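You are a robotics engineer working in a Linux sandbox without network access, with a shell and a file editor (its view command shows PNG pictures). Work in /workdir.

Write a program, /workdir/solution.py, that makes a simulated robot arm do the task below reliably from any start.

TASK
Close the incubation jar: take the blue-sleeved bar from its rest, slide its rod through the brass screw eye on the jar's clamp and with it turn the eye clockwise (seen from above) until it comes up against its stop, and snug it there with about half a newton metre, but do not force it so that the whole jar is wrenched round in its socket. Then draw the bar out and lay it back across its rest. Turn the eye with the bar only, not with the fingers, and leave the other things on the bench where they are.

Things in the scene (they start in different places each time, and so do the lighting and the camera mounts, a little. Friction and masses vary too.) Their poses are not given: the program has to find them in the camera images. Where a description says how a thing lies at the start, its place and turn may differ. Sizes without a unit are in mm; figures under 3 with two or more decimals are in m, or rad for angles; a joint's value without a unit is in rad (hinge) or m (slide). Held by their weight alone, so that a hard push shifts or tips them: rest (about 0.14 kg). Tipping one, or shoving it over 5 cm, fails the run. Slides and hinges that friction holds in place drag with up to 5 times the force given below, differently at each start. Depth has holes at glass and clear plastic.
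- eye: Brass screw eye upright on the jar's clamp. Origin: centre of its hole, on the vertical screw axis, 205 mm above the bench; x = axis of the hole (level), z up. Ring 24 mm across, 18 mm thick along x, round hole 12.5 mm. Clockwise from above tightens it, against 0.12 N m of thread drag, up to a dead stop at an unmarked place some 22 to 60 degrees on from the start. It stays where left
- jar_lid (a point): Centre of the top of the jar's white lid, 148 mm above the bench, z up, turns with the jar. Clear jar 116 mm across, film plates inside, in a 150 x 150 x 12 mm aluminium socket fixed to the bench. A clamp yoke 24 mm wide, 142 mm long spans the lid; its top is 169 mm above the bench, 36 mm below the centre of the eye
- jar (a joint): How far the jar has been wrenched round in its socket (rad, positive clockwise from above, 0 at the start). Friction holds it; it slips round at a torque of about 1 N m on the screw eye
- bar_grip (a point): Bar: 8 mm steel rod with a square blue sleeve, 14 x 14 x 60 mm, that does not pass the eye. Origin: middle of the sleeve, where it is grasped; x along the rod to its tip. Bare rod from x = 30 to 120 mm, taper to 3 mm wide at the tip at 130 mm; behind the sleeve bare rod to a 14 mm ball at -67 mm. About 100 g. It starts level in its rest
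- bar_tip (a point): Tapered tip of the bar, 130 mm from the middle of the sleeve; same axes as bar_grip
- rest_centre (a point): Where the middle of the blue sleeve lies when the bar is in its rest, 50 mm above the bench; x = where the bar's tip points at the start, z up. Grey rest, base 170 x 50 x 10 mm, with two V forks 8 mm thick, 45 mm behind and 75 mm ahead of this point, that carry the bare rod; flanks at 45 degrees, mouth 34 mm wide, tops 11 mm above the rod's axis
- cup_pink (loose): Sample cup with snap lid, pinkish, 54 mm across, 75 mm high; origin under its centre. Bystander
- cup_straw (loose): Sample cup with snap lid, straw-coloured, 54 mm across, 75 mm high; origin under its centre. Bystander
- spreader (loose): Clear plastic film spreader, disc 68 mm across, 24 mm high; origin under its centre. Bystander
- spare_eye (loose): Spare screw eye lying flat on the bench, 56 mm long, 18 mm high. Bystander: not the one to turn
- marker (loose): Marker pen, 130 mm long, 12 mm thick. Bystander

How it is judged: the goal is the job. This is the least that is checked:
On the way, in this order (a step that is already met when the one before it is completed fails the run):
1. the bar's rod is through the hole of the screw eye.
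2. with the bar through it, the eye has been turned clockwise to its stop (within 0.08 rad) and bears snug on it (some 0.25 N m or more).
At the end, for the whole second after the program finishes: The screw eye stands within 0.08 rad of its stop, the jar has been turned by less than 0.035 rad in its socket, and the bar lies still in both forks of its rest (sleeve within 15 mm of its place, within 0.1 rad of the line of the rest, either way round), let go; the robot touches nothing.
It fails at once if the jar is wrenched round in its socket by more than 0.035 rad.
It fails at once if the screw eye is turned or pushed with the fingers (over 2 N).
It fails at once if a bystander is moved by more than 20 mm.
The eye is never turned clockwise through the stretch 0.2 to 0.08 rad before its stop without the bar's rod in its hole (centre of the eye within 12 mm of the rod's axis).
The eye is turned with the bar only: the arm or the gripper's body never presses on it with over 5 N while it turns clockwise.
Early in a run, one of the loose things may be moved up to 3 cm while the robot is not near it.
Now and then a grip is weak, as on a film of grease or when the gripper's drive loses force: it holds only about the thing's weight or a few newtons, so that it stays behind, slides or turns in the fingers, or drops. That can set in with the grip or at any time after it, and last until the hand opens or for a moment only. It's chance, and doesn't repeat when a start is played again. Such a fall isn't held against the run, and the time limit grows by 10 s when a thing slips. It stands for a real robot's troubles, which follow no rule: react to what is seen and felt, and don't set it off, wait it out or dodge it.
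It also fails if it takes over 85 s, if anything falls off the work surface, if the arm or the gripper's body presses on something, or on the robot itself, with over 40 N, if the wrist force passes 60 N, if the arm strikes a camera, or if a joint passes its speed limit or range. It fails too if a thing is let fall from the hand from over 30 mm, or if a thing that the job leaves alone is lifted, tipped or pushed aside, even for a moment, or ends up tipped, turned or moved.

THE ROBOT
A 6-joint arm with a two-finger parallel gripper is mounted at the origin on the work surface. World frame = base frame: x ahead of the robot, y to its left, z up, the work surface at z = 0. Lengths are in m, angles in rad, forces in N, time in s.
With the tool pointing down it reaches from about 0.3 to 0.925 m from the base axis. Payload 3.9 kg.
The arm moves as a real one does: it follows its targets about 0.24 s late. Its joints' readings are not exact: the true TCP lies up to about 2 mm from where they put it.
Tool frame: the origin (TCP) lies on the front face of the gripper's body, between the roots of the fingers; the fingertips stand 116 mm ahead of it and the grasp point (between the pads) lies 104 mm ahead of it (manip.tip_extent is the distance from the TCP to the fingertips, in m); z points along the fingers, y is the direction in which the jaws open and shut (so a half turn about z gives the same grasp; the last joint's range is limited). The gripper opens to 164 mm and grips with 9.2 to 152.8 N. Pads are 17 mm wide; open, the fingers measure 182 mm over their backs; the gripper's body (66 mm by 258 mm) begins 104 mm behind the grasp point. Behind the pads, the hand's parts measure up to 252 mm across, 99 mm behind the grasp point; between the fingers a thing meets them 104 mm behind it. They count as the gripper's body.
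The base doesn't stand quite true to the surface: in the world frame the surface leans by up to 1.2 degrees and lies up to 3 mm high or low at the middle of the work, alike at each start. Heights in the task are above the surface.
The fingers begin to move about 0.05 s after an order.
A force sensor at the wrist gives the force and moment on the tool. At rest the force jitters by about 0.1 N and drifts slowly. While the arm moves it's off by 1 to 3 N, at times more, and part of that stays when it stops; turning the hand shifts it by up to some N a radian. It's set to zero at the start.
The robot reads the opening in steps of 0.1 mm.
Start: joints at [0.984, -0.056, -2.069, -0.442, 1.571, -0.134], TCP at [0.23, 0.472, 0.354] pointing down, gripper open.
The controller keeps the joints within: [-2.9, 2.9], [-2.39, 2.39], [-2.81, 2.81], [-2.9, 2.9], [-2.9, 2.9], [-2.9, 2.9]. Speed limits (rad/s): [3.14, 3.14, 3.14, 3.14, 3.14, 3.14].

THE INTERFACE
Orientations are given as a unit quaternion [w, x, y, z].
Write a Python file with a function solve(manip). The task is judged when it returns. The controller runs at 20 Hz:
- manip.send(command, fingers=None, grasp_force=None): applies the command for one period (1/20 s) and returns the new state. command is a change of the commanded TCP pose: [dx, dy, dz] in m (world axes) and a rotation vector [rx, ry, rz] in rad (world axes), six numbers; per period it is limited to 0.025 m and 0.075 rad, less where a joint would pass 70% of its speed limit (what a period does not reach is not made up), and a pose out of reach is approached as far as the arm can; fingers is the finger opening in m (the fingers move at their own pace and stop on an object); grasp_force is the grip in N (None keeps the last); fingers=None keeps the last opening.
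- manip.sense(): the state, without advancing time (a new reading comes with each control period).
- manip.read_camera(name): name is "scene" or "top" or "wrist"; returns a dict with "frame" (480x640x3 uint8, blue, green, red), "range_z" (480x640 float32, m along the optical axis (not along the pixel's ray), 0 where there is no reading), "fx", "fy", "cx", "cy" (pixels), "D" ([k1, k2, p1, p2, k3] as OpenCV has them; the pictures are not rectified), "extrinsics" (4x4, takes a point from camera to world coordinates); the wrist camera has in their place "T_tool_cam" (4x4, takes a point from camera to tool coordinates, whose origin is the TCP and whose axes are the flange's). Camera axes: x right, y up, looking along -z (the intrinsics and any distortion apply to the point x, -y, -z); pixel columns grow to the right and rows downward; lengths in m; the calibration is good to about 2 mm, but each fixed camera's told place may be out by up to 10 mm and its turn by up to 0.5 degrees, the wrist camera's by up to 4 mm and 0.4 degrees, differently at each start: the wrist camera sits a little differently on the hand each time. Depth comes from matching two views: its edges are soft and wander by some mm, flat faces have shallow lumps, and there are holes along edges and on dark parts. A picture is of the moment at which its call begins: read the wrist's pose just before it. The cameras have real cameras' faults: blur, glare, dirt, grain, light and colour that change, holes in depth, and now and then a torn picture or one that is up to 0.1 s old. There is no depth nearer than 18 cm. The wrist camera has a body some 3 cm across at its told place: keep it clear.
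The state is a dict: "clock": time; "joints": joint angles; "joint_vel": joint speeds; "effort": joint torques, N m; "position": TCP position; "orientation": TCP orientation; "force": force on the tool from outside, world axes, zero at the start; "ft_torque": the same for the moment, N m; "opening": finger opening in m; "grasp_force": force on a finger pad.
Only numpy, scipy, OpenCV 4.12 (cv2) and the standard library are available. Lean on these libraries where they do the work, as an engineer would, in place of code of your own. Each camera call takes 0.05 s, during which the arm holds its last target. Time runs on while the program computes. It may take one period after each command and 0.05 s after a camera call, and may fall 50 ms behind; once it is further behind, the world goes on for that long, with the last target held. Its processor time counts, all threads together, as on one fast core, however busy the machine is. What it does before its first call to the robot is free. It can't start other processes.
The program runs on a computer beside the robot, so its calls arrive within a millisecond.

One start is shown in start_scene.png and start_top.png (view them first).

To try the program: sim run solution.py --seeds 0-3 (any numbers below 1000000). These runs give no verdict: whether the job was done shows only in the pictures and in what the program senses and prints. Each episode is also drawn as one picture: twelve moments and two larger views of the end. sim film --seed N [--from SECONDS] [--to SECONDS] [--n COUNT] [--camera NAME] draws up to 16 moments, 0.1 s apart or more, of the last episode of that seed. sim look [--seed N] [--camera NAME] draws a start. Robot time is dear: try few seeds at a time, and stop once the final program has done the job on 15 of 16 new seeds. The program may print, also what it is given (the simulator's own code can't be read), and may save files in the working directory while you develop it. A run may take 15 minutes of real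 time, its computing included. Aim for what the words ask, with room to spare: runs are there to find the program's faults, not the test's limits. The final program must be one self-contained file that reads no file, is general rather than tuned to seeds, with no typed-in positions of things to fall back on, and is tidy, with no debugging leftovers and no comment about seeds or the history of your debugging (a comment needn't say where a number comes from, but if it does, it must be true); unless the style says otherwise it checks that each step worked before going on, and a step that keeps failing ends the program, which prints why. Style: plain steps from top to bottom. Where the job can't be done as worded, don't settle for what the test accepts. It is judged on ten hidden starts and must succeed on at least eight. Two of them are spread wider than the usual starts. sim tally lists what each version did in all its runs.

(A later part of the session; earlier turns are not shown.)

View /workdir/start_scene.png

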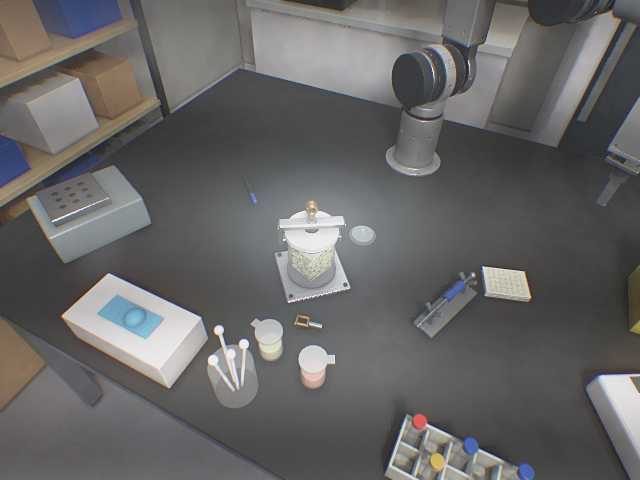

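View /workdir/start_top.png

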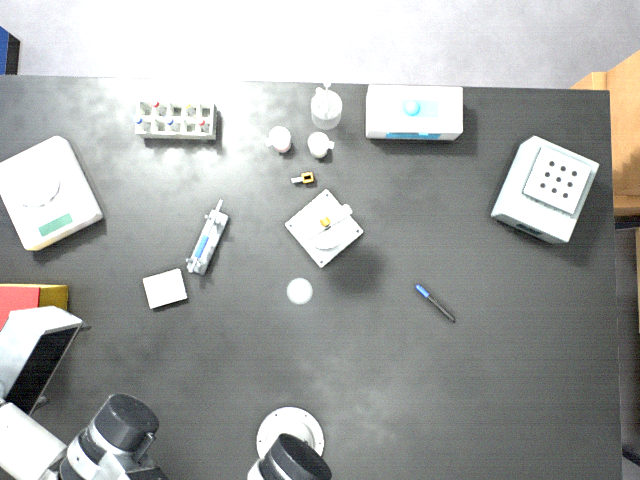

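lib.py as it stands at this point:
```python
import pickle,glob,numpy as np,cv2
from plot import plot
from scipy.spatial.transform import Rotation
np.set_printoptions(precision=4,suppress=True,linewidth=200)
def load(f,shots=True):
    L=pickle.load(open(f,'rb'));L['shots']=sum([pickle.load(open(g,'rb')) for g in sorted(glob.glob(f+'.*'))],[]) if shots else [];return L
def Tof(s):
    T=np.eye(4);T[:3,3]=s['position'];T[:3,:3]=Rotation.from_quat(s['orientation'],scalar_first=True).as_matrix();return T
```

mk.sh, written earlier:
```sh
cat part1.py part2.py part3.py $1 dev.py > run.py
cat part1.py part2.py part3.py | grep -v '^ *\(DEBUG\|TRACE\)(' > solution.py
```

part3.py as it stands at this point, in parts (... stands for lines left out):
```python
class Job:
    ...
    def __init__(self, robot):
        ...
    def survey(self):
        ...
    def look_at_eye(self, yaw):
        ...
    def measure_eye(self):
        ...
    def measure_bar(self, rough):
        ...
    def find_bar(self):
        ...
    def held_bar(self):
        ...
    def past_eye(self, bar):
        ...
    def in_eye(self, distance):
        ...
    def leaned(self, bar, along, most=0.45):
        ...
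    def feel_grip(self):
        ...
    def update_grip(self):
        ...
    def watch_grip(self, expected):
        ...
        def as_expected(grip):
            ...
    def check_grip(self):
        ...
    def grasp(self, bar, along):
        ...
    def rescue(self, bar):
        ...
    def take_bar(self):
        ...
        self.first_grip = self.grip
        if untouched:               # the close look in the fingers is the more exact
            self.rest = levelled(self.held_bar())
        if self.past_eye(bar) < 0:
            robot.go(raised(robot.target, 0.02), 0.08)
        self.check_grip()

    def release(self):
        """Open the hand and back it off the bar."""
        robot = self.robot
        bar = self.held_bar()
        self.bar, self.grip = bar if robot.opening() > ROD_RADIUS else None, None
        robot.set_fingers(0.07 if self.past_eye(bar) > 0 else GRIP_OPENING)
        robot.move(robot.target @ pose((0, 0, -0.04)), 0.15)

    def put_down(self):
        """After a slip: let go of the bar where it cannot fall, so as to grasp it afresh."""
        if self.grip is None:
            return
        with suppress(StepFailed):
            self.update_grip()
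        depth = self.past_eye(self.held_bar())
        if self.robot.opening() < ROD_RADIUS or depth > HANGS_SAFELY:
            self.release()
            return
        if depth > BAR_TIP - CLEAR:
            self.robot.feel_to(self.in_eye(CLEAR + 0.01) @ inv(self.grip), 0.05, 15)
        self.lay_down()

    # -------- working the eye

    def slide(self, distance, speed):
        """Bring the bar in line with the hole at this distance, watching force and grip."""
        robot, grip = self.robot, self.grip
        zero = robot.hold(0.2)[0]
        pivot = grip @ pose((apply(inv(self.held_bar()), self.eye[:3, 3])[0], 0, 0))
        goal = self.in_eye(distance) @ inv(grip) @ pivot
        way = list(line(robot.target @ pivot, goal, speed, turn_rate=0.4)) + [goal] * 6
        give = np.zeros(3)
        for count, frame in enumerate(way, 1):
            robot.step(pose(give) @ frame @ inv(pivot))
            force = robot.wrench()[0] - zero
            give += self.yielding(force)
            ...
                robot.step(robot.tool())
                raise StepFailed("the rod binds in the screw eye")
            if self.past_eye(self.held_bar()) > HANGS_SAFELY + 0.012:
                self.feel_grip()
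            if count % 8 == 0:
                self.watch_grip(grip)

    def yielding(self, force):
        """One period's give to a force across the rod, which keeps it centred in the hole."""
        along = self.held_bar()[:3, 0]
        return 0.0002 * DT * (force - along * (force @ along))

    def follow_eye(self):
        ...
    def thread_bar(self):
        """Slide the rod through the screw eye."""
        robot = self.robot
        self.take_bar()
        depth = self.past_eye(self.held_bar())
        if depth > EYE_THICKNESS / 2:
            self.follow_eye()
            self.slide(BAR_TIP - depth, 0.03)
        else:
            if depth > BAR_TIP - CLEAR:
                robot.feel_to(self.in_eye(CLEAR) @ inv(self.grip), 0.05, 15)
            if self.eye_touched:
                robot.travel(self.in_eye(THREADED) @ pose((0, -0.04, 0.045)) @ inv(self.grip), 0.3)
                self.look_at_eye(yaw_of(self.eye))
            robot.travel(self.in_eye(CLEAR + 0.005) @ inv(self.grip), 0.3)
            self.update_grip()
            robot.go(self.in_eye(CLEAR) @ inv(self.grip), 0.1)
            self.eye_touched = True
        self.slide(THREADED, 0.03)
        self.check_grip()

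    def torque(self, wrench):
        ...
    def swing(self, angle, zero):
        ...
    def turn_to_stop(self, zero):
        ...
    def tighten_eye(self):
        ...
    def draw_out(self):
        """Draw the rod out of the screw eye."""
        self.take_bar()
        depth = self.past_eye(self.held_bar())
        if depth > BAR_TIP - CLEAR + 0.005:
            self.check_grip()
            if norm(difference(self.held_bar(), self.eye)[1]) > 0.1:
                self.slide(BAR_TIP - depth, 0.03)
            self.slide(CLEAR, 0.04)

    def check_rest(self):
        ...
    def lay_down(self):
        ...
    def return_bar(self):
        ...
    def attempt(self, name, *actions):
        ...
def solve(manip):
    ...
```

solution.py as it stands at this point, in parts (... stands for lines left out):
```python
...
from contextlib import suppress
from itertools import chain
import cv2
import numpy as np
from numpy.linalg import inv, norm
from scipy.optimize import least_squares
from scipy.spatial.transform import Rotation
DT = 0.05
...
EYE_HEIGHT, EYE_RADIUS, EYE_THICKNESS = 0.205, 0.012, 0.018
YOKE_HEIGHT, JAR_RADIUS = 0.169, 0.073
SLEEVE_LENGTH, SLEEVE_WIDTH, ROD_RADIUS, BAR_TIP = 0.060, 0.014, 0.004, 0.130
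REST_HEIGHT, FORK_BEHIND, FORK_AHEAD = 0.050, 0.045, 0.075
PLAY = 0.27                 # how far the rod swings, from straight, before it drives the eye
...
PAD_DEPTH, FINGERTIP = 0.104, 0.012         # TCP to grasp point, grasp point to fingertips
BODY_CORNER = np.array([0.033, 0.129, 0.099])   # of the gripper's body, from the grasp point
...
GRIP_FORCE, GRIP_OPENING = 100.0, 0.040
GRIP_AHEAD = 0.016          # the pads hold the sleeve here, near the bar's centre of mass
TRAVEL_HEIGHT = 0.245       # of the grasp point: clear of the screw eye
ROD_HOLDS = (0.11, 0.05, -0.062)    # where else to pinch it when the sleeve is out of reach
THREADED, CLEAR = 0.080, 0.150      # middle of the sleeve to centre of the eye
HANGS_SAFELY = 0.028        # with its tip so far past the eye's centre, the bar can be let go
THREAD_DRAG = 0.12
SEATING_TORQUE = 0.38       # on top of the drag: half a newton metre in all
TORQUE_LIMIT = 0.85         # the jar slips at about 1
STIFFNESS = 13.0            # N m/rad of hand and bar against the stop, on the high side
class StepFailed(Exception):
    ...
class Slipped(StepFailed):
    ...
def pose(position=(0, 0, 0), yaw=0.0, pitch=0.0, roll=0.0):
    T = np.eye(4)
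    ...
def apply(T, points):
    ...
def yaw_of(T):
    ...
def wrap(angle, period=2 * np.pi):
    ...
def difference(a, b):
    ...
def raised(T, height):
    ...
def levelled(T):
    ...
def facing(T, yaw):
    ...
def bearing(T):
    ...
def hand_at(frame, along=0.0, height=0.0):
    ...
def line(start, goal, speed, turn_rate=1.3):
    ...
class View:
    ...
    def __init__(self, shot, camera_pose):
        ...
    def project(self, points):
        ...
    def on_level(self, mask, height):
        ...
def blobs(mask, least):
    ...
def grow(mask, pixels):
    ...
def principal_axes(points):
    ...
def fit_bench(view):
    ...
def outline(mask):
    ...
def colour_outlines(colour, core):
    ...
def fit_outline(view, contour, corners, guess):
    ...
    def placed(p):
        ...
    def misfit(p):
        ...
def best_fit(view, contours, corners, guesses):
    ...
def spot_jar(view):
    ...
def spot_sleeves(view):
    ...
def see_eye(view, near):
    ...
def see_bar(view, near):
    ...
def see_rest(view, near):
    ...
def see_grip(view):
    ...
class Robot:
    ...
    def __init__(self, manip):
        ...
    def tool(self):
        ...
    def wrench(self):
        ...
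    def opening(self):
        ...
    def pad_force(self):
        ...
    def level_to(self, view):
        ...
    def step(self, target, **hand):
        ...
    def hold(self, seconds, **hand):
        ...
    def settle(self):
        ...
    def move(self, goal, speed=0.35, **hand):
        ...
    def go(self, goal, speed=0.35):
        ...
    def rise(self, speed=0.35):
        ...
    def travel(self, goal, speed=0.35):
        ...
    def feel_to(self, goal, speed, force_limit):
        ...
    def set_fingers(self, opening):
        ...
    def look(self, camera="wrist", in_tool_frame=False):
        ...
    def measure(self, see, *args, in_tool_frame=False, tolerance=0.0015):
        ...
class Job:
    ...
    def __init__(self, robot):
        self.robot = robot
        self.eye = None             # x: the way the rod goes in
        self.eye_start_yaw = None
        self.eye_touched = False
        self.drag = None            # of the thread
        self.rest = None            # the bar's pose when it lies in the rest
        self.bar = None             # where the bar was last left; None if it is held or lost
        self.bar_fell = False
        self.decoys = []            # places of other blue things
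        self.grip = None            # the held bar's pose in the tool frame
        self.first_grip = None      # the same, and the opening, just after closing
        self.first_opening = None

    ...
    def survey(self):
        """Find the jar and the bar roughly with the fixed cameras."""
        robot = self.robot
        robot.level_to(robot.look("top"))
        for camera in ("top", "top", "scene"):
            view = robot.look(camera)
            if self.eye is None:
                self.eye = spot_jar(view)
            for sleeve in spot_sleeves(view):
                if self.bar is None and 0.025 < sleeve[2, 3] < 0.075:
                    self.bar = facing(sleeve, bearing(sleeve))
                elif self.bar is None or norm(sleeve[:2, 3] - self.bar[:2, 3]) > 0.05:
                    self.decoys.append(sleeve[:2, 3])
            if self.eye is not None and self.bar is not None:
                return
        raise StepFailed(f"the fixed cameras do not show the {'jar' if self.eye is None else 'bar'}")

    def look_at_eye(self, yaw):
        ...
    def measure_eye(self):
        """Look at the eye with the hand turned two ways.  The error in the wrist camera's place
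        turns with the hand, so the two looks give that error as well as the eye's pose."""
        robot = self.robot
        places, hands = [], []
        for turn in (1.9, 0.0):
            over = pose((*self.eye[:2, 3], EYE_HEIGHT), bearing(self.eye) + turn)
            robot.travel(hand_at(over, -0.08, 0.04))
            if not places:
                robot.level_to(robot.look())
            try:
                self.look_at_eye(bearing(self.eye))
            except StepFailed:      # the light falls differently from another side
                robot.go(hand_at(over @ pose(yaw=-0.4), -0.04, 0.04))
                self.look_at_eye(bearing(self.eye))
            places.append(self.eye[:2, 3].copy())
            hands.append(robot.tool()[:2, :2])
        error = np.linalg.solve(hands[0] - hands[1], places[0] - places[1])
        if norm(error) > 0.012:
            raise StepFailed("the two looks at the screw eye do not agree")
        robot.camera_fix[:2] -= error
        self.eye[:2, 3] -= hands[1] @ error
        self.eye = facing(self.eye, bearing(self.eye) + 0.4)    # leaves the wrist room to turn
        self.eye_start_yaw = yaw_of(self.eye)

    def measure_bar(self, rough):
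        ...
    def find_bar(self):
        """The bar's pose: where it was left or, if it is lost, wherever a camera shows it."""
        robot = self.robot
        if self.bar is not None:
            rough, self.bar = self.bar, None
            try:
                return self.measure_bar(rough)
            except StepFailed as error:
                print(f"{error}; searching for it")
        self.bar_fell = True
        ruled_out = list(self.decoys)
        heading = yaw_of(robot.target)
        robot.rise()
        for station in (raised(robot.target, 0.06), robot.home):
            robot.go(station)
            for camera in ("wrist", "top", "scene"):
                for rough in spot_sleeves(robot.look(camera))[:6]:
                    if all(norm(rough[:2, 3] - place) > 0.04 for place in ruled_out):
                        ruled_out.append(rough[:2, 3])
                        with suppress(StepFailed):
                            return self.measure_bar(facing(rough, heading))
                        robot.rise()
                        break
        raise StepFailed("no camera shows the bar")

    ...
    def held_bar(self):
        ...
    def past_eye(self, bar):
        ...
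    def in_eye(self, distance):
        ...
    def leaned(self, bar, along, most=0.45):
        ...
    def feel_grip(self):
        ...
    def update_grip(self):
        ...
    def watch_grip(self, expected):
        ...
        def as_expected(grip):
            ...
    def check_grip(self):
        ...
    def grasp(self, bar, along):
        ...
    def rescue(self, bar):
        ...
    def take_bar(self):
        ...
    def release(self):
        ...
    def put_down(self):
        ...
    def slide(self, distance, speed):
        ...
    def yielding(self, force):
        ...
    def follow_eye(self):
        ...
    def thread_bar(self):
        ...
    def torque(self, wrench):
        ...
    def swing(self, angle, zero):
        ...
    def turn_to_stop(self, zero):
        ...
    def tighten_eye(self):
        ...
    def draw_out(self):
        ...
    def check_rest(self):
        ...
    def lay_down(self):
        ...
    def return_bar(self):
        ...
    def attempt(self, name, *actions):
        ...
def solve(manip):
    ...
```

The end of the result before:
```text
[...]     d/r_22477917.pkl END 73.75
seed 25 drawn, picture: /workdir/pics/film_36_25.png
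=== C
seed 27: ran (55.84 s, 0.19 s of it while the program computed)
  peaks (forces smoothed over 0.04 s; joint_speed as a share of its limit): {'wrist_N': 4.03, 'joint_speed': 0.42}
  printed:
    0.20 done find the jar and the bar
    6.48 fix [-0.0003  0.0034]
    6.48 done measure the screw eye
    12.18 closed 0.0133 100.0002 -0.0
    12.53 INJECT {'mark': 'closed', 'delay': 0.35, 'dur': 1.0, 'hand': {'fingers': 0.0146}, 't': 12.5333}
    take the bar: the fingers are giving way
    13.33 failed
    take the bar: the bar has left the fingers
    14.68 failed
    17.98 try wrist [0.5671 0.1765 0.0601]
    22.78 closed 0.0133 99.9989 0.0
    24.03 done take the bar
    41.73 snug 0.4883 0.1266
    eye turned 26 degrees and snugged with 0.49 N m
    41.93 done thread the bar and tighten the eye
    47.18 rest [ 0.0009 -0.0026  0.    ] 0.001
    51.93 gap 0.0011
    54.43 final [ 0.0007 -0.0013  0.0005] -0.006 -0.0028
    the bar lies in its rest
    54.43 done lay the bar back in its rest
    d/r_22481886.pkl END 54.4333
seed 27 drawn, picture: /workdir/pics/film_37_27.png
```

```bash
cd /workdir; sim film --seed 20 --from 25 --to 40 --n 16 --camera wrist; python3 - <<'E'
from lib import *
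L=load('d/r_22472961.pkl',0)
for t,a in L['marks']:
    if 20<t<44:print(round(t,2),a[0],*[np.round(x,4) if not isinstance(x,str) else x for x in a[1:]])
print([(round(s['clock'],1),round(s['opening'],4),s['force'].round(1).tolist()) for s in L['log'] if 32<s['clock']<38][::5])
E
```

View /workdir/pics/part_4_20.png

```text
picture: /workdir/pics/part_4_20.png
20.55 try top [ 0.4662 -0.0191  0.0201]
23.45 bar [ 0.4682 -0.0129  0.0136] -2.3434 -0.0599 0.3692 [0.0555 0.0133 0.0087] 0 662
23.55 bar [ 0.4682 -0.0126  0.0131] -2.346 -0.0432 0.3485 [0.0551 0.0142 0.0112] 0 671
26.7 closed 0.0144 99.9941 0.0
26.8 grip [0.006  0.1007] 0.0154 1254 507
26.9 grip [0.0022 0.1007] 0.0154 1271 516
27.95 grip [0.0105 0.1002] 0.0145 1275 472
31.95 grip [0.0941 0.1023] 0.0154 1272 538
32.05 grip [0.0937 0.1023] 0.0152 1357 491
33.6 grip [0.0965 0.1021] 0.0153 1245 523
34.1 grip [0.0962 0.1022] 0.0149 1298 521
34.6 grip [0.0932 0.1024] 0.0149 1185 520
35.1 grip [0.1097 0.1014] 0.0146 980 456
35.6 grip [0.0933 0.1024] 0.015 881 532
36.1 grip [0.0952 0.1022] 0.0158 954 536
36.6 grip [0.1057 0.1016] 0.0153 878 498
36.75 grip [0.0956 0.1022] 0.0153 930 533
36.85 grip [0.0978 0.1021] 0.0153 935 520
36.95 grip [0.0984 0.102 ] 0.0154 962 524
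36.95 failed
37.05 grip [0.0987 0.1019] 0.0149 932 522
37.15 grip [0.0992 0.1019] 0.0153 948 524
41.64 bar misfit 6.089
[(32.0, 0.0132, [1.8, -0.0, -1.0]), (32.3, 0.0132, [1.8, 0.5, -1.4]), (32.5, 0.0132, [1.2, -0.1, -0.7]), (32.8, 0.0132, [1.3, 0.2, -1.0]), (33.0, 0.0132, [1.4, 0.1, -1.1]), (33.3, 0.0132, [1.2, -0.0, -1.0]), (33.6, 0.0132, [2.0, -0.3, -1.2]), (33.9, 0.0132, [1.7, -0.6, -0.5]), (34.1, 0.0132, [1.5, -0.0, -1.2]), (34.4, 0.0132, [0.9, 0.2, -1.1]), (34.7, 0.0132, [1.4, 0.0, -0.7]), (35.0, 0.0132, [1.2, -0.2, -0.9]), (35.2, 0.0132, [1.1, -0.7, -0.7]), (35.5, 0.0132, [1.6, 0.1, -0.7]), (35.8, 0.0132, [1.4, -0.5, -0.7]), (36.1, 0.0132, [1.7, -0.0, -1.4]), (36.4, 0.0132, [1.6, 0.0, -0.8]), (36.6, 0.0132, [1.3, -0.1, -0.8]), (37.1, 0.0132, [1.2, -0.2, -0.8]), (37.4, 0.0367, [1.5, -0.0, 0.2]), (37.6, 0.0685, [1.5, 0.1, 0.2]), (37.9, 0.07, [1.5, 0.1, 0.4])]
```

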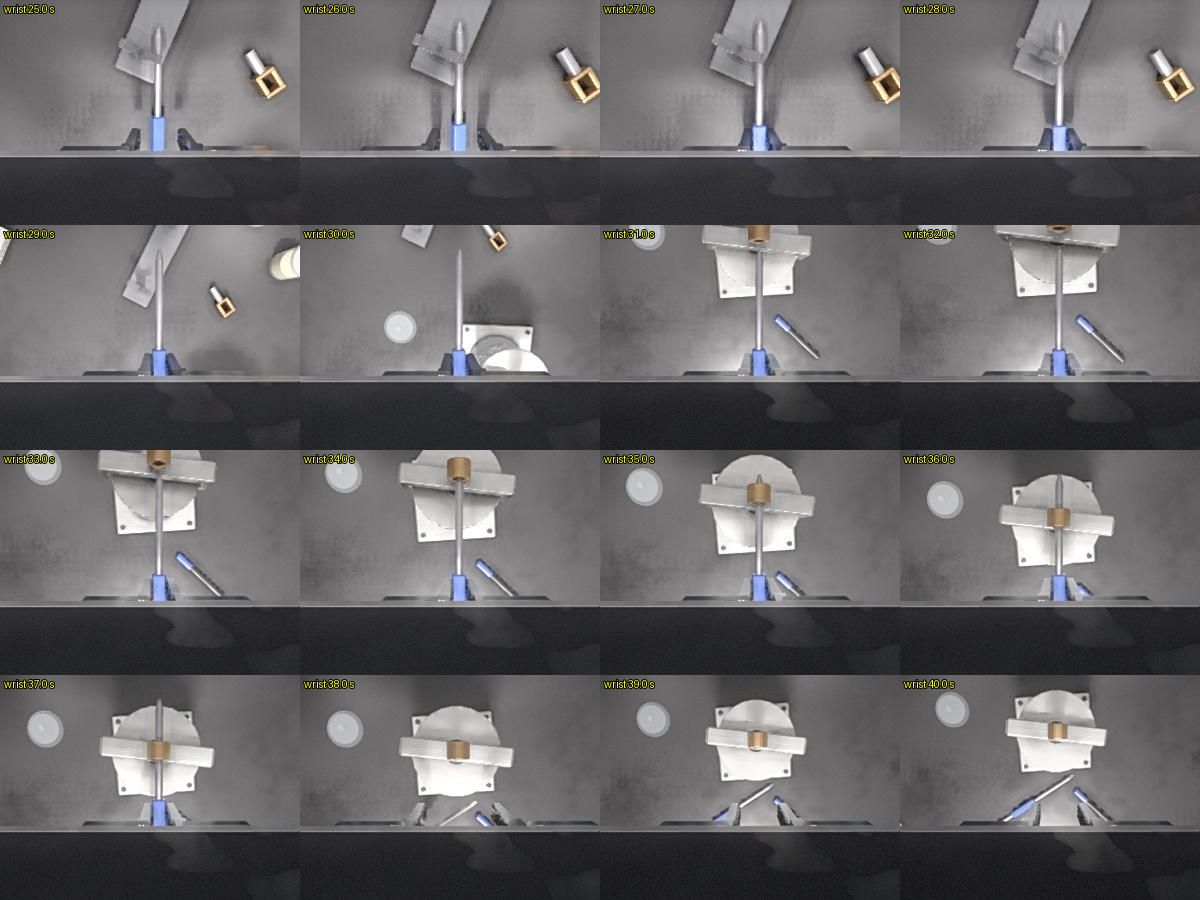

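```bash
cd /workdir; python3 - <<'E'
s=open('part3.py').read()
a=s.index("    def release");b=s.index("    # -------- working the eye")
s=s[:a]+'''    def release(self):
        """Open the hand and back it off the bar."""
        robot = self.robot
        self.bar = self.held_bar() if robot.opening() > ROD_RADIUS else None
        self.grip = None
        robot.set_fingers(GRIP_OPENING)
        robot.move(robot.target @ pose((0, 0, -0.04)), 0.15)

    def put_down(self):
        """After a slip: let go of the bar where it cannot fall, so as to grasp it afresh."""
        if self.grip is None:
            return
        self.robot.settle()
        with suppress(StepFailed):
            self.update_grip()
        depth = self.past_eye(self.held_bar())
        if self.robot.opening() < ROD_RADIUS:
            self.release()
        elif depth > HANGS_SAFELY:
            # Let go level, the bar would swing down and shake itself out: tilt it first.
            self.follow_eye()
            hanging = self.eye @ pose(pitch=-PLAY - 0.02) @ pose((0.01 - THREADED, 0, 0))
            with suppress(StepFailed):
                self.slide(hanging, 0.03, watch=False)
            self.release()
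        else:
            if depth > BAR_TIP - CLEAR:
                self.robot.feel_to(self.in_eye(CLEAR + 0.01) @ inv(self.grip), 0.05, 15)
            self.lay_down()

'''+s[b:]
a=s.index("    def slide");b=s.index("    def yielding")
s=s[:a]+'''    def slide(self, bar, speed, watch=True):
        """Bring the bar to a pose in or just before the hole, minding the force and the grip."""
        robot, grip = self.robot, self.grip
        zero = robot.hold(0.2)[0]
        pivot = grip @ pose((apply(inv(self.held_bar()), self.eye[:3, 3])[0], 0, 0))
        goal = bar @ inv(grip) @ pivot
        way = list(line(robot.target @ pivot, goal, speed, turn_rate=0.4)) + [goal] * 6
        give = np.zeros(3)
        for count, frame in enumerate(way, 1):
            robot.step(pose(give) @ frame @ inv(pivot))
            force = robot.wrench()[0] - zero
            give += self.yielding(force)
            if norm(force) > 10:
                robot.step(robot.tool())
                raise StepFailed("the rod binds in the screw eye")
            if watch and self.past_eye(self.held_bar()) > HANGS_SAFELY + 0.012:
                self.feel_grip()
            if watch and count % 8 == 0:
                self.watch_grip(grip)

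'''+s[b:]
s=s.replace("self.slide(BAR_TIP - depth,","self.slide(self.in_eye(BAR_TIP - depth),").replace("self.slide(THREADED,","self.slide(self.in_eye(THREADED),").replace("self.slide(CLEAR,","self.slide(self.in_eye(CLEAR),")
open('part3.py','w').write(s)
E
cat > f.py <<'E'
def solve(manip):
    job=Job(Robot(manip));job.survey();job.measure_eye();job.thread_bar();r=job.robot
    for k in range(2):
        if k:
            z=r.hold(.3)
            for i in range(45):job.swing(.009,z)
        job.put_down();b=job.bar;DEBUG('left',job.past_eye(b),b[2,0])
        n=job.find_bar();job.bar=n;DEBUG('found',job.past_eye(n),n[2,0]);job.thread_bar();DEBUG('rethreaded')
E
sh mk.sh f.py; sim run run.py --seeds 20,13,23
```

```text
seed 20: ran (53.33 s, 0.53 s of it while the program computed)
  peaks (forces smoothed over 0.04 s; joint_speed as a share of its limit): {'wrist_N': 5.82, 'joint_speed': 0.43}
  printed:
    6.55 fix [-0.0014  0.0005]
    12.55 closed 0.0133 99.977 0.0
    25.70 left 0.0601 0.2803
    27.42 found 0.0596 0.2859
    31.84 closed 0.0132 99.9756 0.0
    35.49 rethreaded
    41.74 left 0.0606 0.283
    43.56 found 0.0601 0.2802
    48.32 closed 0.0132 99.9965 0.0
    51.97 rethreaded
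    d/r_22491538.pkl END 51.9667
seed 13: ran (52.07 s, 0.52 s of it while the program computed)
  peaks (forces smoothed over 0.04 s; joint_speed as a share of its limit): {'wrist_N': 3.52, 'joint_speed': 0.43}
  printed:
    6.30 fix [-0.0008  0.0032]
    12.60 closed 0.0141 99.9968 -0.2955
    25.15 left 0.0606 0.2809
    26.76 found 0.0614 0.2828
    31.12 closed 0.0139 95.4085 -0.0
    34.67 rethreaded
    40.92 left 0.0605 0.2828
    42.52 found 0.0608 0.2801
    47.08 closed 0.0136 96.8263 -0.0
    50.68 rethreaded
    d/r_22491640.pkl END 50.6833
seed 23: ran (52.14 s, 0.74 s of it while the program computed)
  peaks (forces smoothed over 0.04 s; joint_speed as a share of its limit): {'wrist_N': 5.44, 'joint_speed': 0.43}
  printed:
    6.35 fix [-0.0025  0.0015]
    12.40 closed 0.0132 99.9955 -0.0
    25.10 left 0.0606 0.2806
    26.72 found 0.0609 0.2653
    31.12 closed 0.0132 99.9262 -0.0
    34.77 rethreaded
    41.07 left 0.0601 0.2827
    42.68 found 0.0609 0.2709
    47.20 closed 0.0132 99.9645 -0.0
    50.75 rethreaded
    d/r_22491206.pkl END 50.75
seed 13 drawn, picture: /workdir/pics/film_40_13.png
seed 20 drawn, picture: /workdir/pics/film_40_20.png
seed 23 drawn, picture: /workdir/pics/film_40_23.png
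3 run
```

```bash
cd /workdir; python3 - <<'E'
s=open('part3.py').read()
s=s.replace('''                if self.bar is None and 0.025 < sleeve[2, 3] < 0.075:
                    self.bar = facing(sleeve, bearing(sleeve))
                elif self.bar is None or norm(sleeve[:2, 3] - self.bar[:2, 3]) > 0.05:
                    self.decoys.append(sleeve[:2, 3])
''','''                self.blue_things.append(sleeve[:2, 3])
                if self.bar is None and abs(sleeve[2, 3] - REST_HEIGHT) < 0.025:
                    self.bar = facing(sleeve, bearing(sleeve))
''')
s=s.replace("self.decoys = []            # places of other blue things","self.blue_things = []       # where anything blue lay at the start")
s=s.replace("        ruled_out = list(self.decoys)\n","""        ruled_out = [place for place in self.blue_things
                     if self.rest is not None and norm(place - self.rest[:2, 3]) > 0.05]
""")
s=s.replace("-0.08, 0.04))","-0.08, 0.05))").replace("-0.04, 0.04))","-0.04, 0.05))")
open('part3.py','w').write(s)
E
cat > f.py <<'E'
def solve(manip):
    r=Robot(manip)
    for x in(.32,.28,.24,.2):
        r.move(hand_at(pose((x,0,.205))));r.settle();DEBUG(x,r.tool()[:3,3],manip.sense()['joints'],r.wrench()[0])
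E
sh mk.sh f.py; sim run run.py --seeds 1; cat solution.py; awk 'length>100' solution.py
```

```text
seed 1: ran (7.05 s)
  peaks (forces smoothed over 0.04 s; joint_speed as a share of its limit): {'wrist_N': 1.49, 'joint_speed': 0.34}
  printed:
    2.45 0.32 [0.3201 0.0006 0.3097] [-0.2194 -0.6201 -2.5316 -0.3422  1.5708 -0.2201] [-3.1399  0.2868 -0.1382]
    3.55 0.28 [0.2805 0.0002 0.3096] [-0.2524 -0.7858 -2.565  -0.2098  1.5708 -0.2524] [-2.7767  0.3462 -0.0744]
    4.65 0.24 [0.2405 0.0002 0.3096] [-0.2956 -0.9668 -2.5793 -0.043   1.571  -0.2956] [-3.1067 -0.4897 -0.0278]
    5.75 0.2 [0.2005 0.0002 0.3094] [-0.3571 -1.153  -2.5723  0.1505  1.5711 -0.3571] [-3.1307  0.0757  0.0422]
    d/r_22494537.pkl END 5.75
seed 1 drawn, picture: /workdir/pics/film_41_1.png
1 run
"""Close the incubation jar: thread the bar through the screw eye, turn the eye to its
stop, snug it, and lay the bar back in its rest.  Units: m, rad, N, s."""
from contextlib import suppress
from itertools import chain

import cv2
import numpy as np
from numpy.linalg import inv, norm
from scipy.optimize import least_squares
from scipy.spatial.transform import Rotation

DT = 0.05

# The things
EYE_HEIGHT, EYE_RADIUS, EYE_THICKNESS = 0.205, 0.012, 0.018
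YOKE_HEIGHT, JAR_RADIUS = 0.169, 0.073
SLEEVE_LENGTH, SLEEVE_WIDTH, ROD_RADIUS, BAR_TIP = 0.060, 0.014, 0.004, 0.130
REST_HEIGHT, FORK_BEHIND, FORK_AHEAD = 0.050, 0.045, 0.075
PLAY = 0.27                 # how far the rod swings, from straight, before it drives the eye

# The hand
PAD_DEPTH, FINGERTIP = 0.104, 0.012         # TCP to grasp point, grasp point to fingertips
BODY_CORNER = np.array([0.033, 0.129, 0.099])   # of the gripper's body, from the grasp point

# The plan
GRIP_FORCE, GRIP_OPENING = 100.0, 0.040
GRIP_AHEAD = 0.016          # the pads hold the sleeve here, near the bar's centre of mass
TRAVEL_HEIGHT = 0.245       # of the grasp point: clear of the screw eye
ROD_HOLDS = (0.11, 0.05, -0.062)    # where else to pinch it when the sleeve is out of reach
THREADED, CLEAR = 0.080, 0.150      # middle of the sleeve to centre of the eye
HANGS_SAFELY = 0.028        # with its tip so far past the eye's centre, the bar can be let go
THREAD_DRAG = 0.12
SEATING_TORQUE = 0.38       # on top of the drag: half a newton metre in all
TORQUE_LIMIT = 0.85         # the jar slips at about 1
STIFFNESS = 13.0            # N m/rad of hand and bar against the stop, on the high side


class StepFailed(Exception):
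    """A step did not work; the message says why."""


class Slipped(StepFailed):
    """The bar has moved in the fingers or left them."""


# ---------------------------------------------------------------- poses (4x4)

def pose(position=(0, 0, 0), yaw=0.0, pitch=0.0, roll=0.0):
    T = np.eye(4)
    T[:3, :3] = Rotation.from_euler("ZYX", [yaw, pitch, roll]).as_matrix()
    T[:3, 3] = position
    return T


def apply(T, points):
    return np.asarray(points) @ T[:3, :3].T + T[:3, 3]


def yaw_of(T):
    return np.arctan2(T[1, 0], T[0, 0])


def wrap(angle, period=2 * np.pi):
    return (angle + period / 2) % period - period / 2


def difference(a, b):
    """Shift and rotation vector, in world axes, that take pose a to pose b."""
    turn = Rotation.from_matrix(b[:3, :3] @ a[:3, :3].T).as_rotvec()
    return b[:3, 3] - a[:3, 3], turn


def raised(T, height):
    return pose((0, 0, height)) @ T


def levelled(T):
    return pose(T[:3, 3], yaw_of(T))


def facing(T, yaw):
    """The level pose of a thing that is alike both ways, taken the way nearer to a yaw."""
    return pose(T[:3, 3], yaw + wrap(yaw_of(T) - yaw, np.pi))


def bearing(T):
    """Direction from the robot's base to a pose."""
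    return np.arctan2(T[1, 3], T[0, 3])


def hand_at(frame, along=0.0, height=0.0):
    """Tool pose, pointing down, whose grasp point is so far along and above a frame."""
    return frame @ pose((along, 0, height + PAD_DEPTH), roll=np.pi)


def line(start, goal, speed, turn_rate=1.3):
    """Poses, one a period, that lead straight to a goal with a smooth start and end."""
    shift, turn = difference(start, goal)
    winding = [wrap(yaw_of(T) - bearing(T)) + bearing(T) for T in (start, goal)]
    if turn[2] * (winding[1] - winding[0]) < -1:    # the short way would overwind the last joint
        turn = turn * (1 - 2 * np.pi / norm(turn))
    cruise = max(norm(shift) / speed, norm(turn) / turn_rate, DT)
    ramp = min(0.2 + speed, 0.5)
    profile = np.convolve(np.ones(int(np.ceil(cruise / DT))), np.ones(round(ramp / DT)))
    for share in np.cumsum(profile) / profile.sum():
        T = pose(start[:3, 3] + share * shift)
        T[:3, :3] = Rotation.from_rotvec(share * turn).as_matrix() @ start[:3, :3]
        yield T


# ---------------------------------------------------------------- seeing

class View:
    """One picture, with its depth as points in the frame that camera_pose is given in."""

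    def __init__(self, shot, camera_pose):
        self.camera_pose = camera_pose
        self.focal = np.array([shot["fx"], shot["fy"]])
        self.centre = np.array([shot["cx"], shot["cy"]])
        depth = shot["range_z"]
        rows, cols = np.indices(depth.shape, dtype=np.float32)
        local = np.dstack([(cols - shot["cx"]) / shot["fx"] * depth,
                           (shot["cy"] - rows) / shot["fy"] * depth, -depth])
        self.points = cv2.transform(local.astype(np.float32), camera_pose[:3])
        self.valid = depth > 0
        self.height = np.where(self.valid, self.points[..., 2], np.nan)
        picture = cv2.GaussianBlur(shot["frame"].astype(np.float32), (0, 0), 0.8)
        blue, green, red = cv2.split(picture)
        self.greenish = green > blue
        tint = (blue - red) / (blue + red + 20)
        self.blueness = tint - np.median(tint[:320:8, ::8])     # brass is negative

    def project(self, points):
        x, y, z = apply(inv(self.camera_pose), points).T
        return np.c_[x / -z, y / z] * self.focal + self.centre

    def on_level(self, mask, height):
        """Where the rays of the masked pixels meet a level plane."""
        x, y = ((np.argwhere(mask)[:, ::-1] - self.centre) / self.focal).T
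        rays = np.c_[x, -y, -np.ones_like(x)] @ self.camera_pose[:3, :3].T
        origin = self.camera_pose[:3, 3]
        return (origin + rays * (height - origin[2]) / rays[:, 2:])[:, :2]


def blobs(mask, least):
    """The connected parts of a mask that have at least so many pixels, largest first."""
    count, labels, stats, _ = cv2.connectedComponentsWithStats(mask.astype(np.uint8))
    order = sorted(range(1, count), key=lambda i: -stats[i, cv2.CC_STAT_AREA])
    return [labels == i for i in order if stats[i, cv2.CC_STAT_AREA] >= least]


def grow(mask, pixels):
    """Dilate a mask, or erode it if pixels is negative."""
    kernel = cv2.getStructuringElement(cv2.MORPH_ELLIPSE, (2 * abs(pixels) + 1,) * 2)
    return (cv2.dilate if pixels > 0 else cv2.erode)(mask.astype(np.uint8), kernel) > 0


def principal_axes(points):
    """Mean, main direction and extents (longest first) of a set of points."""
    mean = points.mean(axis=0)
    axes = np.linalg.eigh(np.cov(points.T))[1].T[::-1]
    low, high = np.percentile((points - mean) @ axes.T, [1, 99], axis=0)
    return mean, axes[0], high - low


def fit_bench(view):
    """Pose of the bench's surface in the frame of the view."""
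    points = view.points[::4, ::4][view.valid[::4, ::4]]
    points = points[(np.abs(points[:, 2]) < 0.03) & (norm(points[:, :2], axis=1) < 0.9)]
    if len(points) < 500:
        raise StepFailed("the bench is not in view")
    design = np.c_[points[:, :2], np.ones(len(points))]
    near = np.abs(points[:, 2] - np.median(points[:, 2])) < 0.012
    for limit in (0.008, 0.005, 0.003, 0.003):
        plane = np.linalg.lstsq(design[near], points[near, 2], rcond=None)[0]
        near = np.abs(design @ plane - points[:, 2]) < limit
    return pose((0, 0, plane[2]), pitch=-plane[0], roll=plane[1])


def outline(mask):
    """Contour of a mask's convex hull, which closes the notches that glints cut."""
    filled = np.zeros(mask.shape, np.uint8)
    cv2.fillConvexPoly(filled, cv2.convexHull(cv2.findNonZero(mask.astype(np.uint8))), 1)
    contours, _ = cv2.findContours(filled, cv2.RETR_EXTERNAL, cv2.CHAIN_APPROX_NONE)
    return contours[0][:, 0].astype(float)


def colour_outlines(colour, core):
    """Outlines of the coloured patch about a core, taking in ever paler parts of it."""
    region = grow(core, 12)
    inside, outside = np.median(colour[core]), np.median(colour[region & ~grow(core, 6)])
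    for share in (0.5, 0.3, 0.15):
        for patch in blobs((colour > outside + share * (inside - outside)) & region, 100)[:1]:
            yield outline(patch)


def fit_outline(view, contour, corners, guess):
    """Shift and turn a convex solid on the level until its silhouette matches the contour.
    Returns its pose and the mean misfit in pixels."""
    angles = np.linspace(0, 2 * np.pi, 240, endpoint=False)
    normals = np.array([np.cos(angles), np.sin(angles)])
    contour_reach = contour[::2] @ normals

    def placed(p):
        T = pose(yaw=p[2]) @ guess
        T[:3, 3] = guess[:3, 3] + [p[0], p[1], 0]
        return T

    def misfit(p):
        reach = (view.project(apply(placed(p), corners)) @ normals).max(axis=0)
        return (contour_reach - reach).max(axis=1) - p[3]      # p[3]: swelling through blur

    fit = least_squares(misfit, np.zeros(4), x_scale=[0.001, 0.001, 0.05, 1],
                        loss="soft_l1", f_scale=0.7, max_nfev=15, ftol=1e-3)
    return placed(fit.x), np.abs(fit.fun).mean() + max(abs(fit.x[3]) - 1.5, 0)


def best_fit(view, contours, corners, guesses):
    """The best pose over several contours and starting guesses, and its misfit."""
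    best = None, np.inf
    for contour in contours:
        fits = [fit_outline(view, contour, corners, guess) for guess in guesses]
        best = min([best] + fits, key=lambda fit: fit[1])
        if best[1] < 0.8:
            break
    return best


def spot_jar(view):
    """Rough place of the jar in a fixed camera's view: a disc at the height of the lid."""
    for blob in blobs((view.height > 0.13) & (view.height < 0.23), 400):
        centre, _, size = principal_axes(view.points[blob][:, :2])
        if 0.3 < norm(centre) < 0.93 and 0.10 < size[0] < 0.18 and 0.085 < size[1] < 0.14:
            return pose((*centre, EYE_HEIGHT))
    return None


def spot_sleeves(view):
    """Rough poses (tip either way) of the blue ridges in a view, those most like the sleeve
    first."""
    found = []
    points = view.points[::2, ::2][view.valid[::2, ::2]]
    for blob in (blob for level in (0.25, 0.11)
                 for blob in blobs((view.blueness > level) & ~view.greenish, 25)[:30]):
        heights = view.height[blob & view.valid]
        if len(heights) < 8:
            continue
        height = np.percentile(heights, 75)
        centre, axis, (length, width) = principal_axes(view.on_level(blob, height))
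        if not (0.3 < norm(centre) < 0.93 and centre[0] > 0 and height < 0.24
                and 0.035 < length < 0.085 and 0.008 < width < 0.035):
            continue
        sleeve = pose((*centre, height), np.arctan2(axis[1], axis[0]))
        x, y, z = apply(inv(sleeve), points).T
        beside = z[(np.abs(x) < 0.03) & (np.abs(np.abs(y) - 0.03) < 0.01)]
        step = -np.percentile(beside, 65) if len(beside) else 0
        unlikeness = abs(length - SLEEVE_LENGTH) + abs(width - SLEEVE_WIDTH)
        found.append((unlikeness + (0.03 if step < 0.005 else 0), sleeve))
    return [sleeve for _, sleeve in sorted(found, key=lambda item: item[0])]


def see_eye(view, near):
    """Pose of the screw eye (x along its hole, the way nearer to near's) in a wrist view."""
    distance = norm(view.points[..., :2] - np.float32(near[:2, 3]), axis=2)
    high = (distance < 0.05) & (np.abs(view.height - EYE_HEIGHT - 0.005) < 0.018)
    tops = blobs(high & grow(grow(grow(high, 4), -16), 17), 300)    # without a rod through it
    yoke = (distance < 0.05) & (np.abs(view.height - YOKE_HEIGHT) < 0.011)
    if not tops or yoke.sum() < 500:
        raise StepFailed("the screw eye is not in view")
    centre = np.median(view.points[tops[0]], axis=0)
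    centre[2] = np.median(view.height[yoke]) + EYE_HEIGHT - YOKE_HEIGHT
    half, chamfer = EYE_THICKNESS / 2, 0.001
    ring = [(side * x, radius * np.cos(a), radius * np.sin(a))
            for x, radius in ((half, EYE_RADIUS - chamfer), (half - chamfer, EYE_RADIUS))
            for side in (-1, 1) for a in np.linspace(0, 2 * np.pi, 20, endpoint=False)]
    contours = chain(colour_outlines(-view.blueness, tops[0]), [outline(tops[0])])
    eye, misfit = best_fit(view, contours, np.array(ring),
                           [pose(centre, yaw) for yaw in np.arange(3) * np.pi / 3])
    if misfit > 1.4:
        raise StepFailed("the screw eye's outline is unclear")
    return facing(eye, yaw_of(near))


def see_bar(view, near):
    """Pose of the bar (x to its tip), lying free, in a wrist view."""
    above_bench = grow(view.height > 0.007, 4)
    # Contrast with the surroundings survives glare and lens flare better than colour itself.
    blueness = cv2.morphologyEx(view.blueness, cv2.MORPH_TOPHAT, np.ones((45, 45)))
    box = np.array([(x * SLEEVE_LENGTH, y * SLEEVE_WIDTH, z * SLEEVE_WIDTH)
                    for x in (-0.5, 0.5) for y in (-0.5, 0.5) for z in (-0.5, 0.5)])
    for blob in (blob for level in (0.25, 0.15, 0.08, 0.05, 0.03)
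                 for blob in blobs((blueness > level) & above_bench, 250)[:5]):
        inner = grow(blob, -3) & view.valid
        if inner.sum() < 100:
            continue
        top, axis, size = principal_axes(view.points[inner])
        if norm(top[:2] - near[:2, 3]) > 0.09 or not 0.04 < size[0] < 0.07 or size[1] > 0.025:
            continue
        bar = pose(top, np.arctan2(axis[1], axis[0]), -np.arcsin(axis[2]))
        bar = bar @ pose((0, 0, -SLEEVE_WIDTH / 2))
        bar, misfit = best_fit(view, colour_outlines(blueness, blob), box,
                               [bar @ pose(roll=roll) for roll in (0, 0.4, -0.4, 0.8)])
        if misfit > 1.2:
            continue
        bar = pose(bar[:3, 3], yaw_of(bar), -np.arcsin(bar[2, 0]))
        x, y, z = apply(inv(bar), view.points[view.valid]).T
        rod = x[(np.abs(y) < 0.006) & (np.abs(z - ROD_RADIUS) < 0.006) & (np.abs(x) < BAR_TIP)]
        ahead, behind = (rod > 0.08).sum(), (rod < -0.08).sum()
        if max(ahead, behind) > 60:
            return bar if ahead > behind else bar @ pose(yaw=np.pi)
    raise StepFailed("the bar is not in view")


def see_rest(view, near):
    """Pose of the bar's place in the empty rest, from its two forks in a wrist view."""
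    distance = norm(view.points[..., :2] - np.float32(near[:2, 3]), axis=2)
    forks = []
    high = np.abs(view.height - REST_HEIGHT - 0.002) < 0.016
    for blob in blobs(grow(high & (distance < 0.14), 3), 200):
        if (blob & high).sum() > 80:
            points = view.points[blob & high][:, :2]
            mean, axis, size = principal_axes(points)
< truncated lines 333-632 >
...aned(self, bar, along, most=0.45):
        """The bar's pose, rolled as far as a hand that holds it so far along must lean to clear
        the jar; None if no lean will do."""
        x, y = np.meshgrid(np.linspace(-1, 1, 5), np.linspace(-1, 1, 21))
        body = np.c_[x.ravel(), y.ravel(), np.ones(x.size)] * BODY_CORNER + [along, 0, 0]
        for lean in sorted(np.arange(-most, most + 0.01, 0.15), key=abs):
            points = apply(bar @ pose(roll=lean), body)
            radius = norm(points[:, :2] - self.eye[:2, 3], axis=1)
            jar_top = np.select([radius < 0.025, radius < JAR_RADIUS + 0.008],
                                [EYE_HEIGHT + EYE_RADIUS, YOKE_HEIGHT], 0)
            if np.all(points[:, 2] > jar_top + 0.008):
                return bar @ pose(roll=lean)
        return None

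    def feel_grip(self):
        opening = self.robot.opening()
        if opening < SLEEVE_WIDTH - 0.003:
            raise Slipped("the sleeve has left the fingers")
        if opening > self.first_opening + 0.0015 or self.robot.pad_force() < GRIP_FORCE / 4:
            raise Slipped("the fingers are giving way")

    def update_grip(self):
        if self.robot.opening() < ROD_RADIUS:
            raise Slipped("the bar has left the fingers")
        self.grip = self.robot.measure(see_grip, in_tool_frame=True)

    def watch_grip(self, expected):
        """Check by sight that the bar still lies in the fingers as expected."""
        def as_expected(grip):
            shift, turn = difference(expected, grip)
            return norm(shift) < 0.003 and norm(turn) < 0.04

        with suppress(StepFailed):
            if as_expected(see_grip(self.robot.look(in_tool_frame=True))):
                return
        self.update_grip()
        if not as_expected(self.grip):
            raise Slipped("the bar has shifted in the fingers")

    def check_grip(self):
        """Check by touch and by sight that the bar is held as it was grasped."""
        self.feel_grip()
        self.watch_grip(self.first_grip)

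    def grasp(self, bar, along):
        """Close the fingers on the bar so far along it."""
        robot = self.robot
        floor = YOKE_HEIGHT if self.past_eye(bar) > 0 else 0
        lowest = floor + FINGERTIP + 0.003 + abs(bar[2, 1]) * (GRIP_OPENING / 2 + 0.008)
        grasp = hand_at(bar, along, max(0, lowest - apply(bar, (along, 0, 0))[2]))
        above = grasp @ pose((0, 0, -0.035))
        shift, turn = difference(robot.target, above)
        if norm(shift[:2]) > 0.04 or norm(turn) > 0.2:
            robot.move(raised(above, max(0, -shift[2])))
        robot.go(above, 0.2)
        if not robot.feel_to(grasp, 0.05, 6):
            robot.move(above, 0.1)
            raise StepFailed("the fingers met something on the way to the bar")
        robot.set_fingers(0.0)
        self.bar, self.grip = None, inv(robot.tool()) @ bar
        self.first_opening = robot.opening()
        if not ROD_RADIUS < self.first_opening < 1.5 * SLEEVE_WIDTH:
            self.release()
            raise StepFailed("the fingers did not close on the bar")

    def rescue(self, bar):
        """Carry a bar that has fallen close beside the jar to its rest, by the rod."""
        for along in ROD_HOLDS:
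            leaned = self.leaned(bar, along, most=0.15)
            if leaned is not None:
                self.grasp(leaned, along)
                self.lay_down()
                return
        raise StepFailed("the jar leaves the hand no room at the bar")

    def take_bar(self):
        """Grasp the sleeve wherever it lies and, unless it is in the eye, lift it a little."""
        if self.grip is not None:
            return
        robot = self.robot
        bar = self.bar = self.find_bar()
        untouched = self.rest is None
        if untouched:
            self.rest = levelled(bar)
        on_bench = bar[2, 3] < REST_HEIGHT / 2
        leaned = self.leaned(bar, GRIP_AHEAD, most=0.15 if on_bench else 0.45)
        if leaned is None:
            self.rescue(bar)
            self.take_bar()
            return
        self.grasp(leaned, GRIP_AHEAD)
        self.update_grip()
        self.first_grip = self.grip
        if untouched:               # the close look in the fingers is the more exact
            self.rest = levelled(self.held_bar())
        if self.past_eye(bar) < 0:
            robot.go(raised(robot.target, 0.02), 0.08)
        self.check_grip()

    def release(self):
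        """Open the hand and back it off the bar."""
        robot = self.robot
        self.bar = self.held_bar() if robot.opening() > ROD_RADIUS else None
        self.grip = None
        robot.set_fingers(GRIP_OPENING)
        robot.move(robot.target @ pose((0, 0, -0.04)), 0.15)

    def put_down(self):
        """After a slip: let go of the bar where it cannot fall, so as to grasp it afresh."""
        if self.grip is None:
            return
        self.robot.settle()
        with suppress(StepFailed):
            self.update_grip()
        depth = self.past_eye(self.held_bar())
        if self.robot.opening() < ROD_RADIUS:
            self.release()
        elif depth > HANGS_SAFELY:
            # Let go level, the bar would swing down and shake itself out: tilt it first.
            self.follow_eye()
            hanging = self.eye @ pose(pitch=-PLAY - 0.02) @ pose((0.01 - THREADED, 0, 0))
            with suppress(StepFailed):
                self.slide(hanging, 0.03, watch=False)
            self.release()
        else:
            if depth > BAR_TIP - CLEAR:
                self.robot.feel_to(self.in_eye(CLEAR + 0.01) @ inv(self.grip), 0.05, 15)
            self.lay_down()

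    # -------- working the eye

    def slide(self, bar, speed, watch=True):
        """Bring the bar to a pose in or just before the hole, minding the force and the grip."""
        robot, grip = self.robot, self.grip
        zero = robot.hold(0.2)[0]
        pivot = grip @ pose((apply(inv(self.held_bar()), self.eye[:3, 3])[0], 0, 0))
        goal = bar @ inv(grip) @ pivot
        way = list(line(robot.target @ pivot, goal, speed, turn_rate=0.4)) + [goal] * 6
        give = np.zeros(3)
        for count, frame in enumerate(way, 1):
            robot.step(pose(give) @ frame @ inv(pivot))
            force = robot.wrench()[0] - zero
            give += self.yielding(force)
            if norm(force) > 10:
                robot.step(robot.tool())
                raise StepFailed("the rod binds in the screw eye")
            if watch and self.past_eye(self.held_bar()) > HANGS_SAFELY + 0.012:
                self.feel_grip()
            if watch and count % 8 == 0:
                self.watch_grip(grip)

    def yielding(self, force):
        """One period's give to a force across the rod, which keeps it centred in the hole."""
        along = self.held_bar()[:3, 0]
        return 0.0002 * DT * (force - along * (force @ along))

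    def follow_eye(self):
        """Update the eye's turn while the rod lies loose in it: roughly the rod's, and more
        exactly from a picture if that is clear."""
        self.eye = pose(self.eye[:3, 3], yaw_of(self.held_bar()))
        with suppress(StepFailed):
            self.look_at_eye(yaw_of(self.eye))

    def thread_bar(self):
        """Slide the rod through the screw eye."""
        robot = self.robot
        self.take_bar()
        depth = self.past_eye(self.held_bar())
        if depth > EYE_THICKNESS / 2:
            self.follow_eye()
            self.slide(self.in_eye(BAR_TIP - depth), 0.03)
        else:
            if depth > BAR_TIP - CLEAR:
                robot.feel_to(self.in_eye(CLEAR) @ inv(self.grip), 0.05, 15)
            if self.eye_touched:
                robot.travel(self.in_eye(THREADED) @ pose((0, -0.04, 0.045)) @ inv(self.grip), 0.3)
                self.look_at_eye(yaw_of(self.eye))
            robot.travel(self.in_eye(CLEAR + 0.005) @ inv(self.grip), 0.3)
            self.update_grip()
            robot.go(self.in_eye(CLEAR) @ inv(self.grip), 0.1)
            self.eye_touched = True
        self.slide(self.in_eye(THREADED), 0.03)
        self.check_grip()

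    def torque(self, wrench):
        """The clockwise torque on the eye that a wrench on the tool stands for."""
        lever = self.robot.tool()[:3, 3] - self.eye[:3, 3]
        return (wrench[1] + np.cross(lever, wrench[0]))[2]

    def swing(self, angle, zero):
        """Swing the target clockwise about the eye, in one period; returns the torque."""
        robot = self.robot
        self.feel_grip()
        force = robot.wrench()[0] - zero[0]
        if norm(force) > 25:
            raise StepFailed("the bar bears too hard on the screw eye")
        centre = pose(self.eye[:3, 3])
        robot.step(pose(self.yielding(force)) @ centre @ pose(yaw=-angle) @ inv(centre)
                   @ robot.target)
        return self.torque(robot.wrench() - zero)

    def turn_to_stop(self, zero):
        """Turn clockwise until the torque holds at the drag plus the seating torque.
        The arm lags, so the target leads it only by the angle that would add the missing torque.
        The drag is read a little way back along the turn, which also follows the sensor's drift;
        the first stretch, where it is not known yet, is short of any stop."""
        robot = self.robot
        driving_from = wrap(self.eye_start_yaw - yaw_of(self.eye)) + 0.07
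        drag = None if self.drag is None else max(self.drag, THREAD_DRAG)
        turns, torques = [0.0], [0.0]
        for _ in range(round(20 / DT)):
            aim = TORQUE_LIMIT if drag is None else min(drag + SEATING_TORQUE, TORQUE_LIMIT)
            if np.mean(torques[-8:]) > aim - 0.03:
                return
            lead = wrap(yaw_of(robot.tool()) - yaw_of(robot.target))
            wanted_lead = min((aim - torques[-1]) / STIFFNESS, 0.05)
            torques.append(self.swing(np.clip(wanted_lead - lead, -0.02, 0.015), zero))
            turns.append(wrap(self.eye_start_yaw - yaw_of(self.held_bar()) - PLAY))
            if turns[-1] > 1.4:
                break
            earlier = [torque for turn, torque in zip(turns, torques)
                       if max(driving_from, turns[-1] - 0.25) < turn < turns[-1] - 0.1]
            if len(earlier) >= 5:
                drag = np.median(earlier)
                if self.drag is None:
                    self.drag = drag
        raise StepFailed("the screw eye did not come up against a stop")

    def tighten_eye(self):
        """Turn the eye to its stop and snug it; then swing back until the rod is free, and check
        the torque that was reached against the unloaded reading there."""
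        robot = self.robot
        zero = robot.hold(0.3)
        self.turn_to_stop(zero)
        loaded = robot.hold(0.3)
        for _ in range(25):
            self.swing(-(PLAY + 0.06) / 25, zero)
        robot.settle()
        torque = self.torque(loaded - robot.hold(0.3))
        self.follow_eye()
        turned = wrap(self.eye_start_yaw - yaw_of(self.eye))
        if turned < 0.15:
            raise StepFailed("the screw eye has hardly turned")
        if torque < SEATING_TORQUE + 0.02:
            raise StepFailed(f"the screw eye took only {torque:.2f} N m")
        print(f"eye turned {np.degrees(turned):.0f} degrees and snugged with {torque:.2f} N m")

    # -------- putting the bar back

    def draw_out(self):
        """Draw the rod out of the screw eye."""
        self.take_bar()
        depth = self.past_eye(self.held_bar())
        if depth > BAR_TIP - CLEAR + 0.005:
            self.check_grip()
            if norm(difference(self.held_bar(), self.eye)[1]) > 0.1:
                self.slide(self.in_eye(BAR_TIP - depth), 0.03)
            self.slide(self.in_eye(CLEAR), 0.04)

    def check_rest(self):
        """Look at the rest from beside it, past the held bar, in case it has been shoved."""
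        side = np.sign(apply(inv(self.rest), self.eye[:3, 3])[1])
        beside = self.rest @ pose((-0.02, 0.08 * side, TRAVEL_HEIGHT - REST_HEIGHT))
        self.robot.travel(beside @ inv(self.grip), 0.3)
        with suppress(StepFailed):
            seen = self.robot.measure(see_rest, self.rest, tolerance=0.002)
            shift, turn = difference(self.rest, seen)
            if norm(shift) > 0.006 or norm(turn) > 0.05:
                self.rest = seen

    def lay_down(self):
        """Lower the bar into the forks of its rest and let go."""
        robot = self.robot
        place = self.leaned(self.rest, along=apply(inv(self.grip), (0, 0, PAD_DEPTH))[0])
        if place is None:
            raise StepFailed("the jar leaves the hand no room at the rest")
        if norm(difference(self.held_bar(), place)[0]) > 0.04:
            robot.travel(raised(place, TRAVEL_HEIGHT - REST_HEIGHT) @ inv(self.grip), 0.3)
        with suppress(StepFailed):      # unseen in the fingers, it goes all the way down by feel
            self.update_grip()
            robot.go(raised(place, 0.02) @ inv(self.grip), 0.2)
            self.update_grip()
        if robot.opening() < ROD_RADIUS:
            raise Slipped("the bar has left the fingers")
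        robot.feel_to(place @ inv(self.grip), 0.04, 4)
        self.release()

    def return_bar(self):
        """Lay the bar back in its rest, and see that it lies there."""
        self.draw_out()
        if self.bar_fell:
            self.check_rest()
        self.lay_down()
        try:
            self.bar = self.measure_bar(self.rest)
        except StepFailed:
            print("the bar was laid in its rest, but no picture shows how it lies")
            return
        shift, turn = difference(self.rest, levelled(self.bar))
        if norm(shift) > 0.009 or abs(shift[2]) > 0.003 or norm(turn) > 0.06:
            self.bar_fell = True
            raise StepFailed("the bar does not lie in both forks")
        print("the bar lies in its rest")

    def attempt(self, name, *actions):
        """Do a step, starting it over if it fails; give up if it keeps failing."""
        slipped = False
        for _ in range(5):
            try:
                if slipped:
                    slipped = False
                    self.put_down()
                for action in actions:
                    action()
                return
            except StepFailed as error:
                print(f"{name}: {error}")
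                slipped = isinstance(error, Slipped)
        raise StepFailed(f"could not {name}")


def solve(manip):
    job = Job(Robot(manip))
    try:
        job.attempt("find the jar and the bar", job.survey)
        job.attempt("measure the screw eye", job.measure_eye)
        job.attempt("take the bar", job.take_bar)
        job.attempt("thread the bar and tighten the eye", job.thread_bar, job.tighten_eye)
        job.attempt("lay the bar back in its rest", job.return_bar)
    except StepFailed as error:
        print(f"giving up: {error}")
        raise StepFailed(f"the fixed cameras do not show the {'jar' if self.eye is None else 'bar'}")
```

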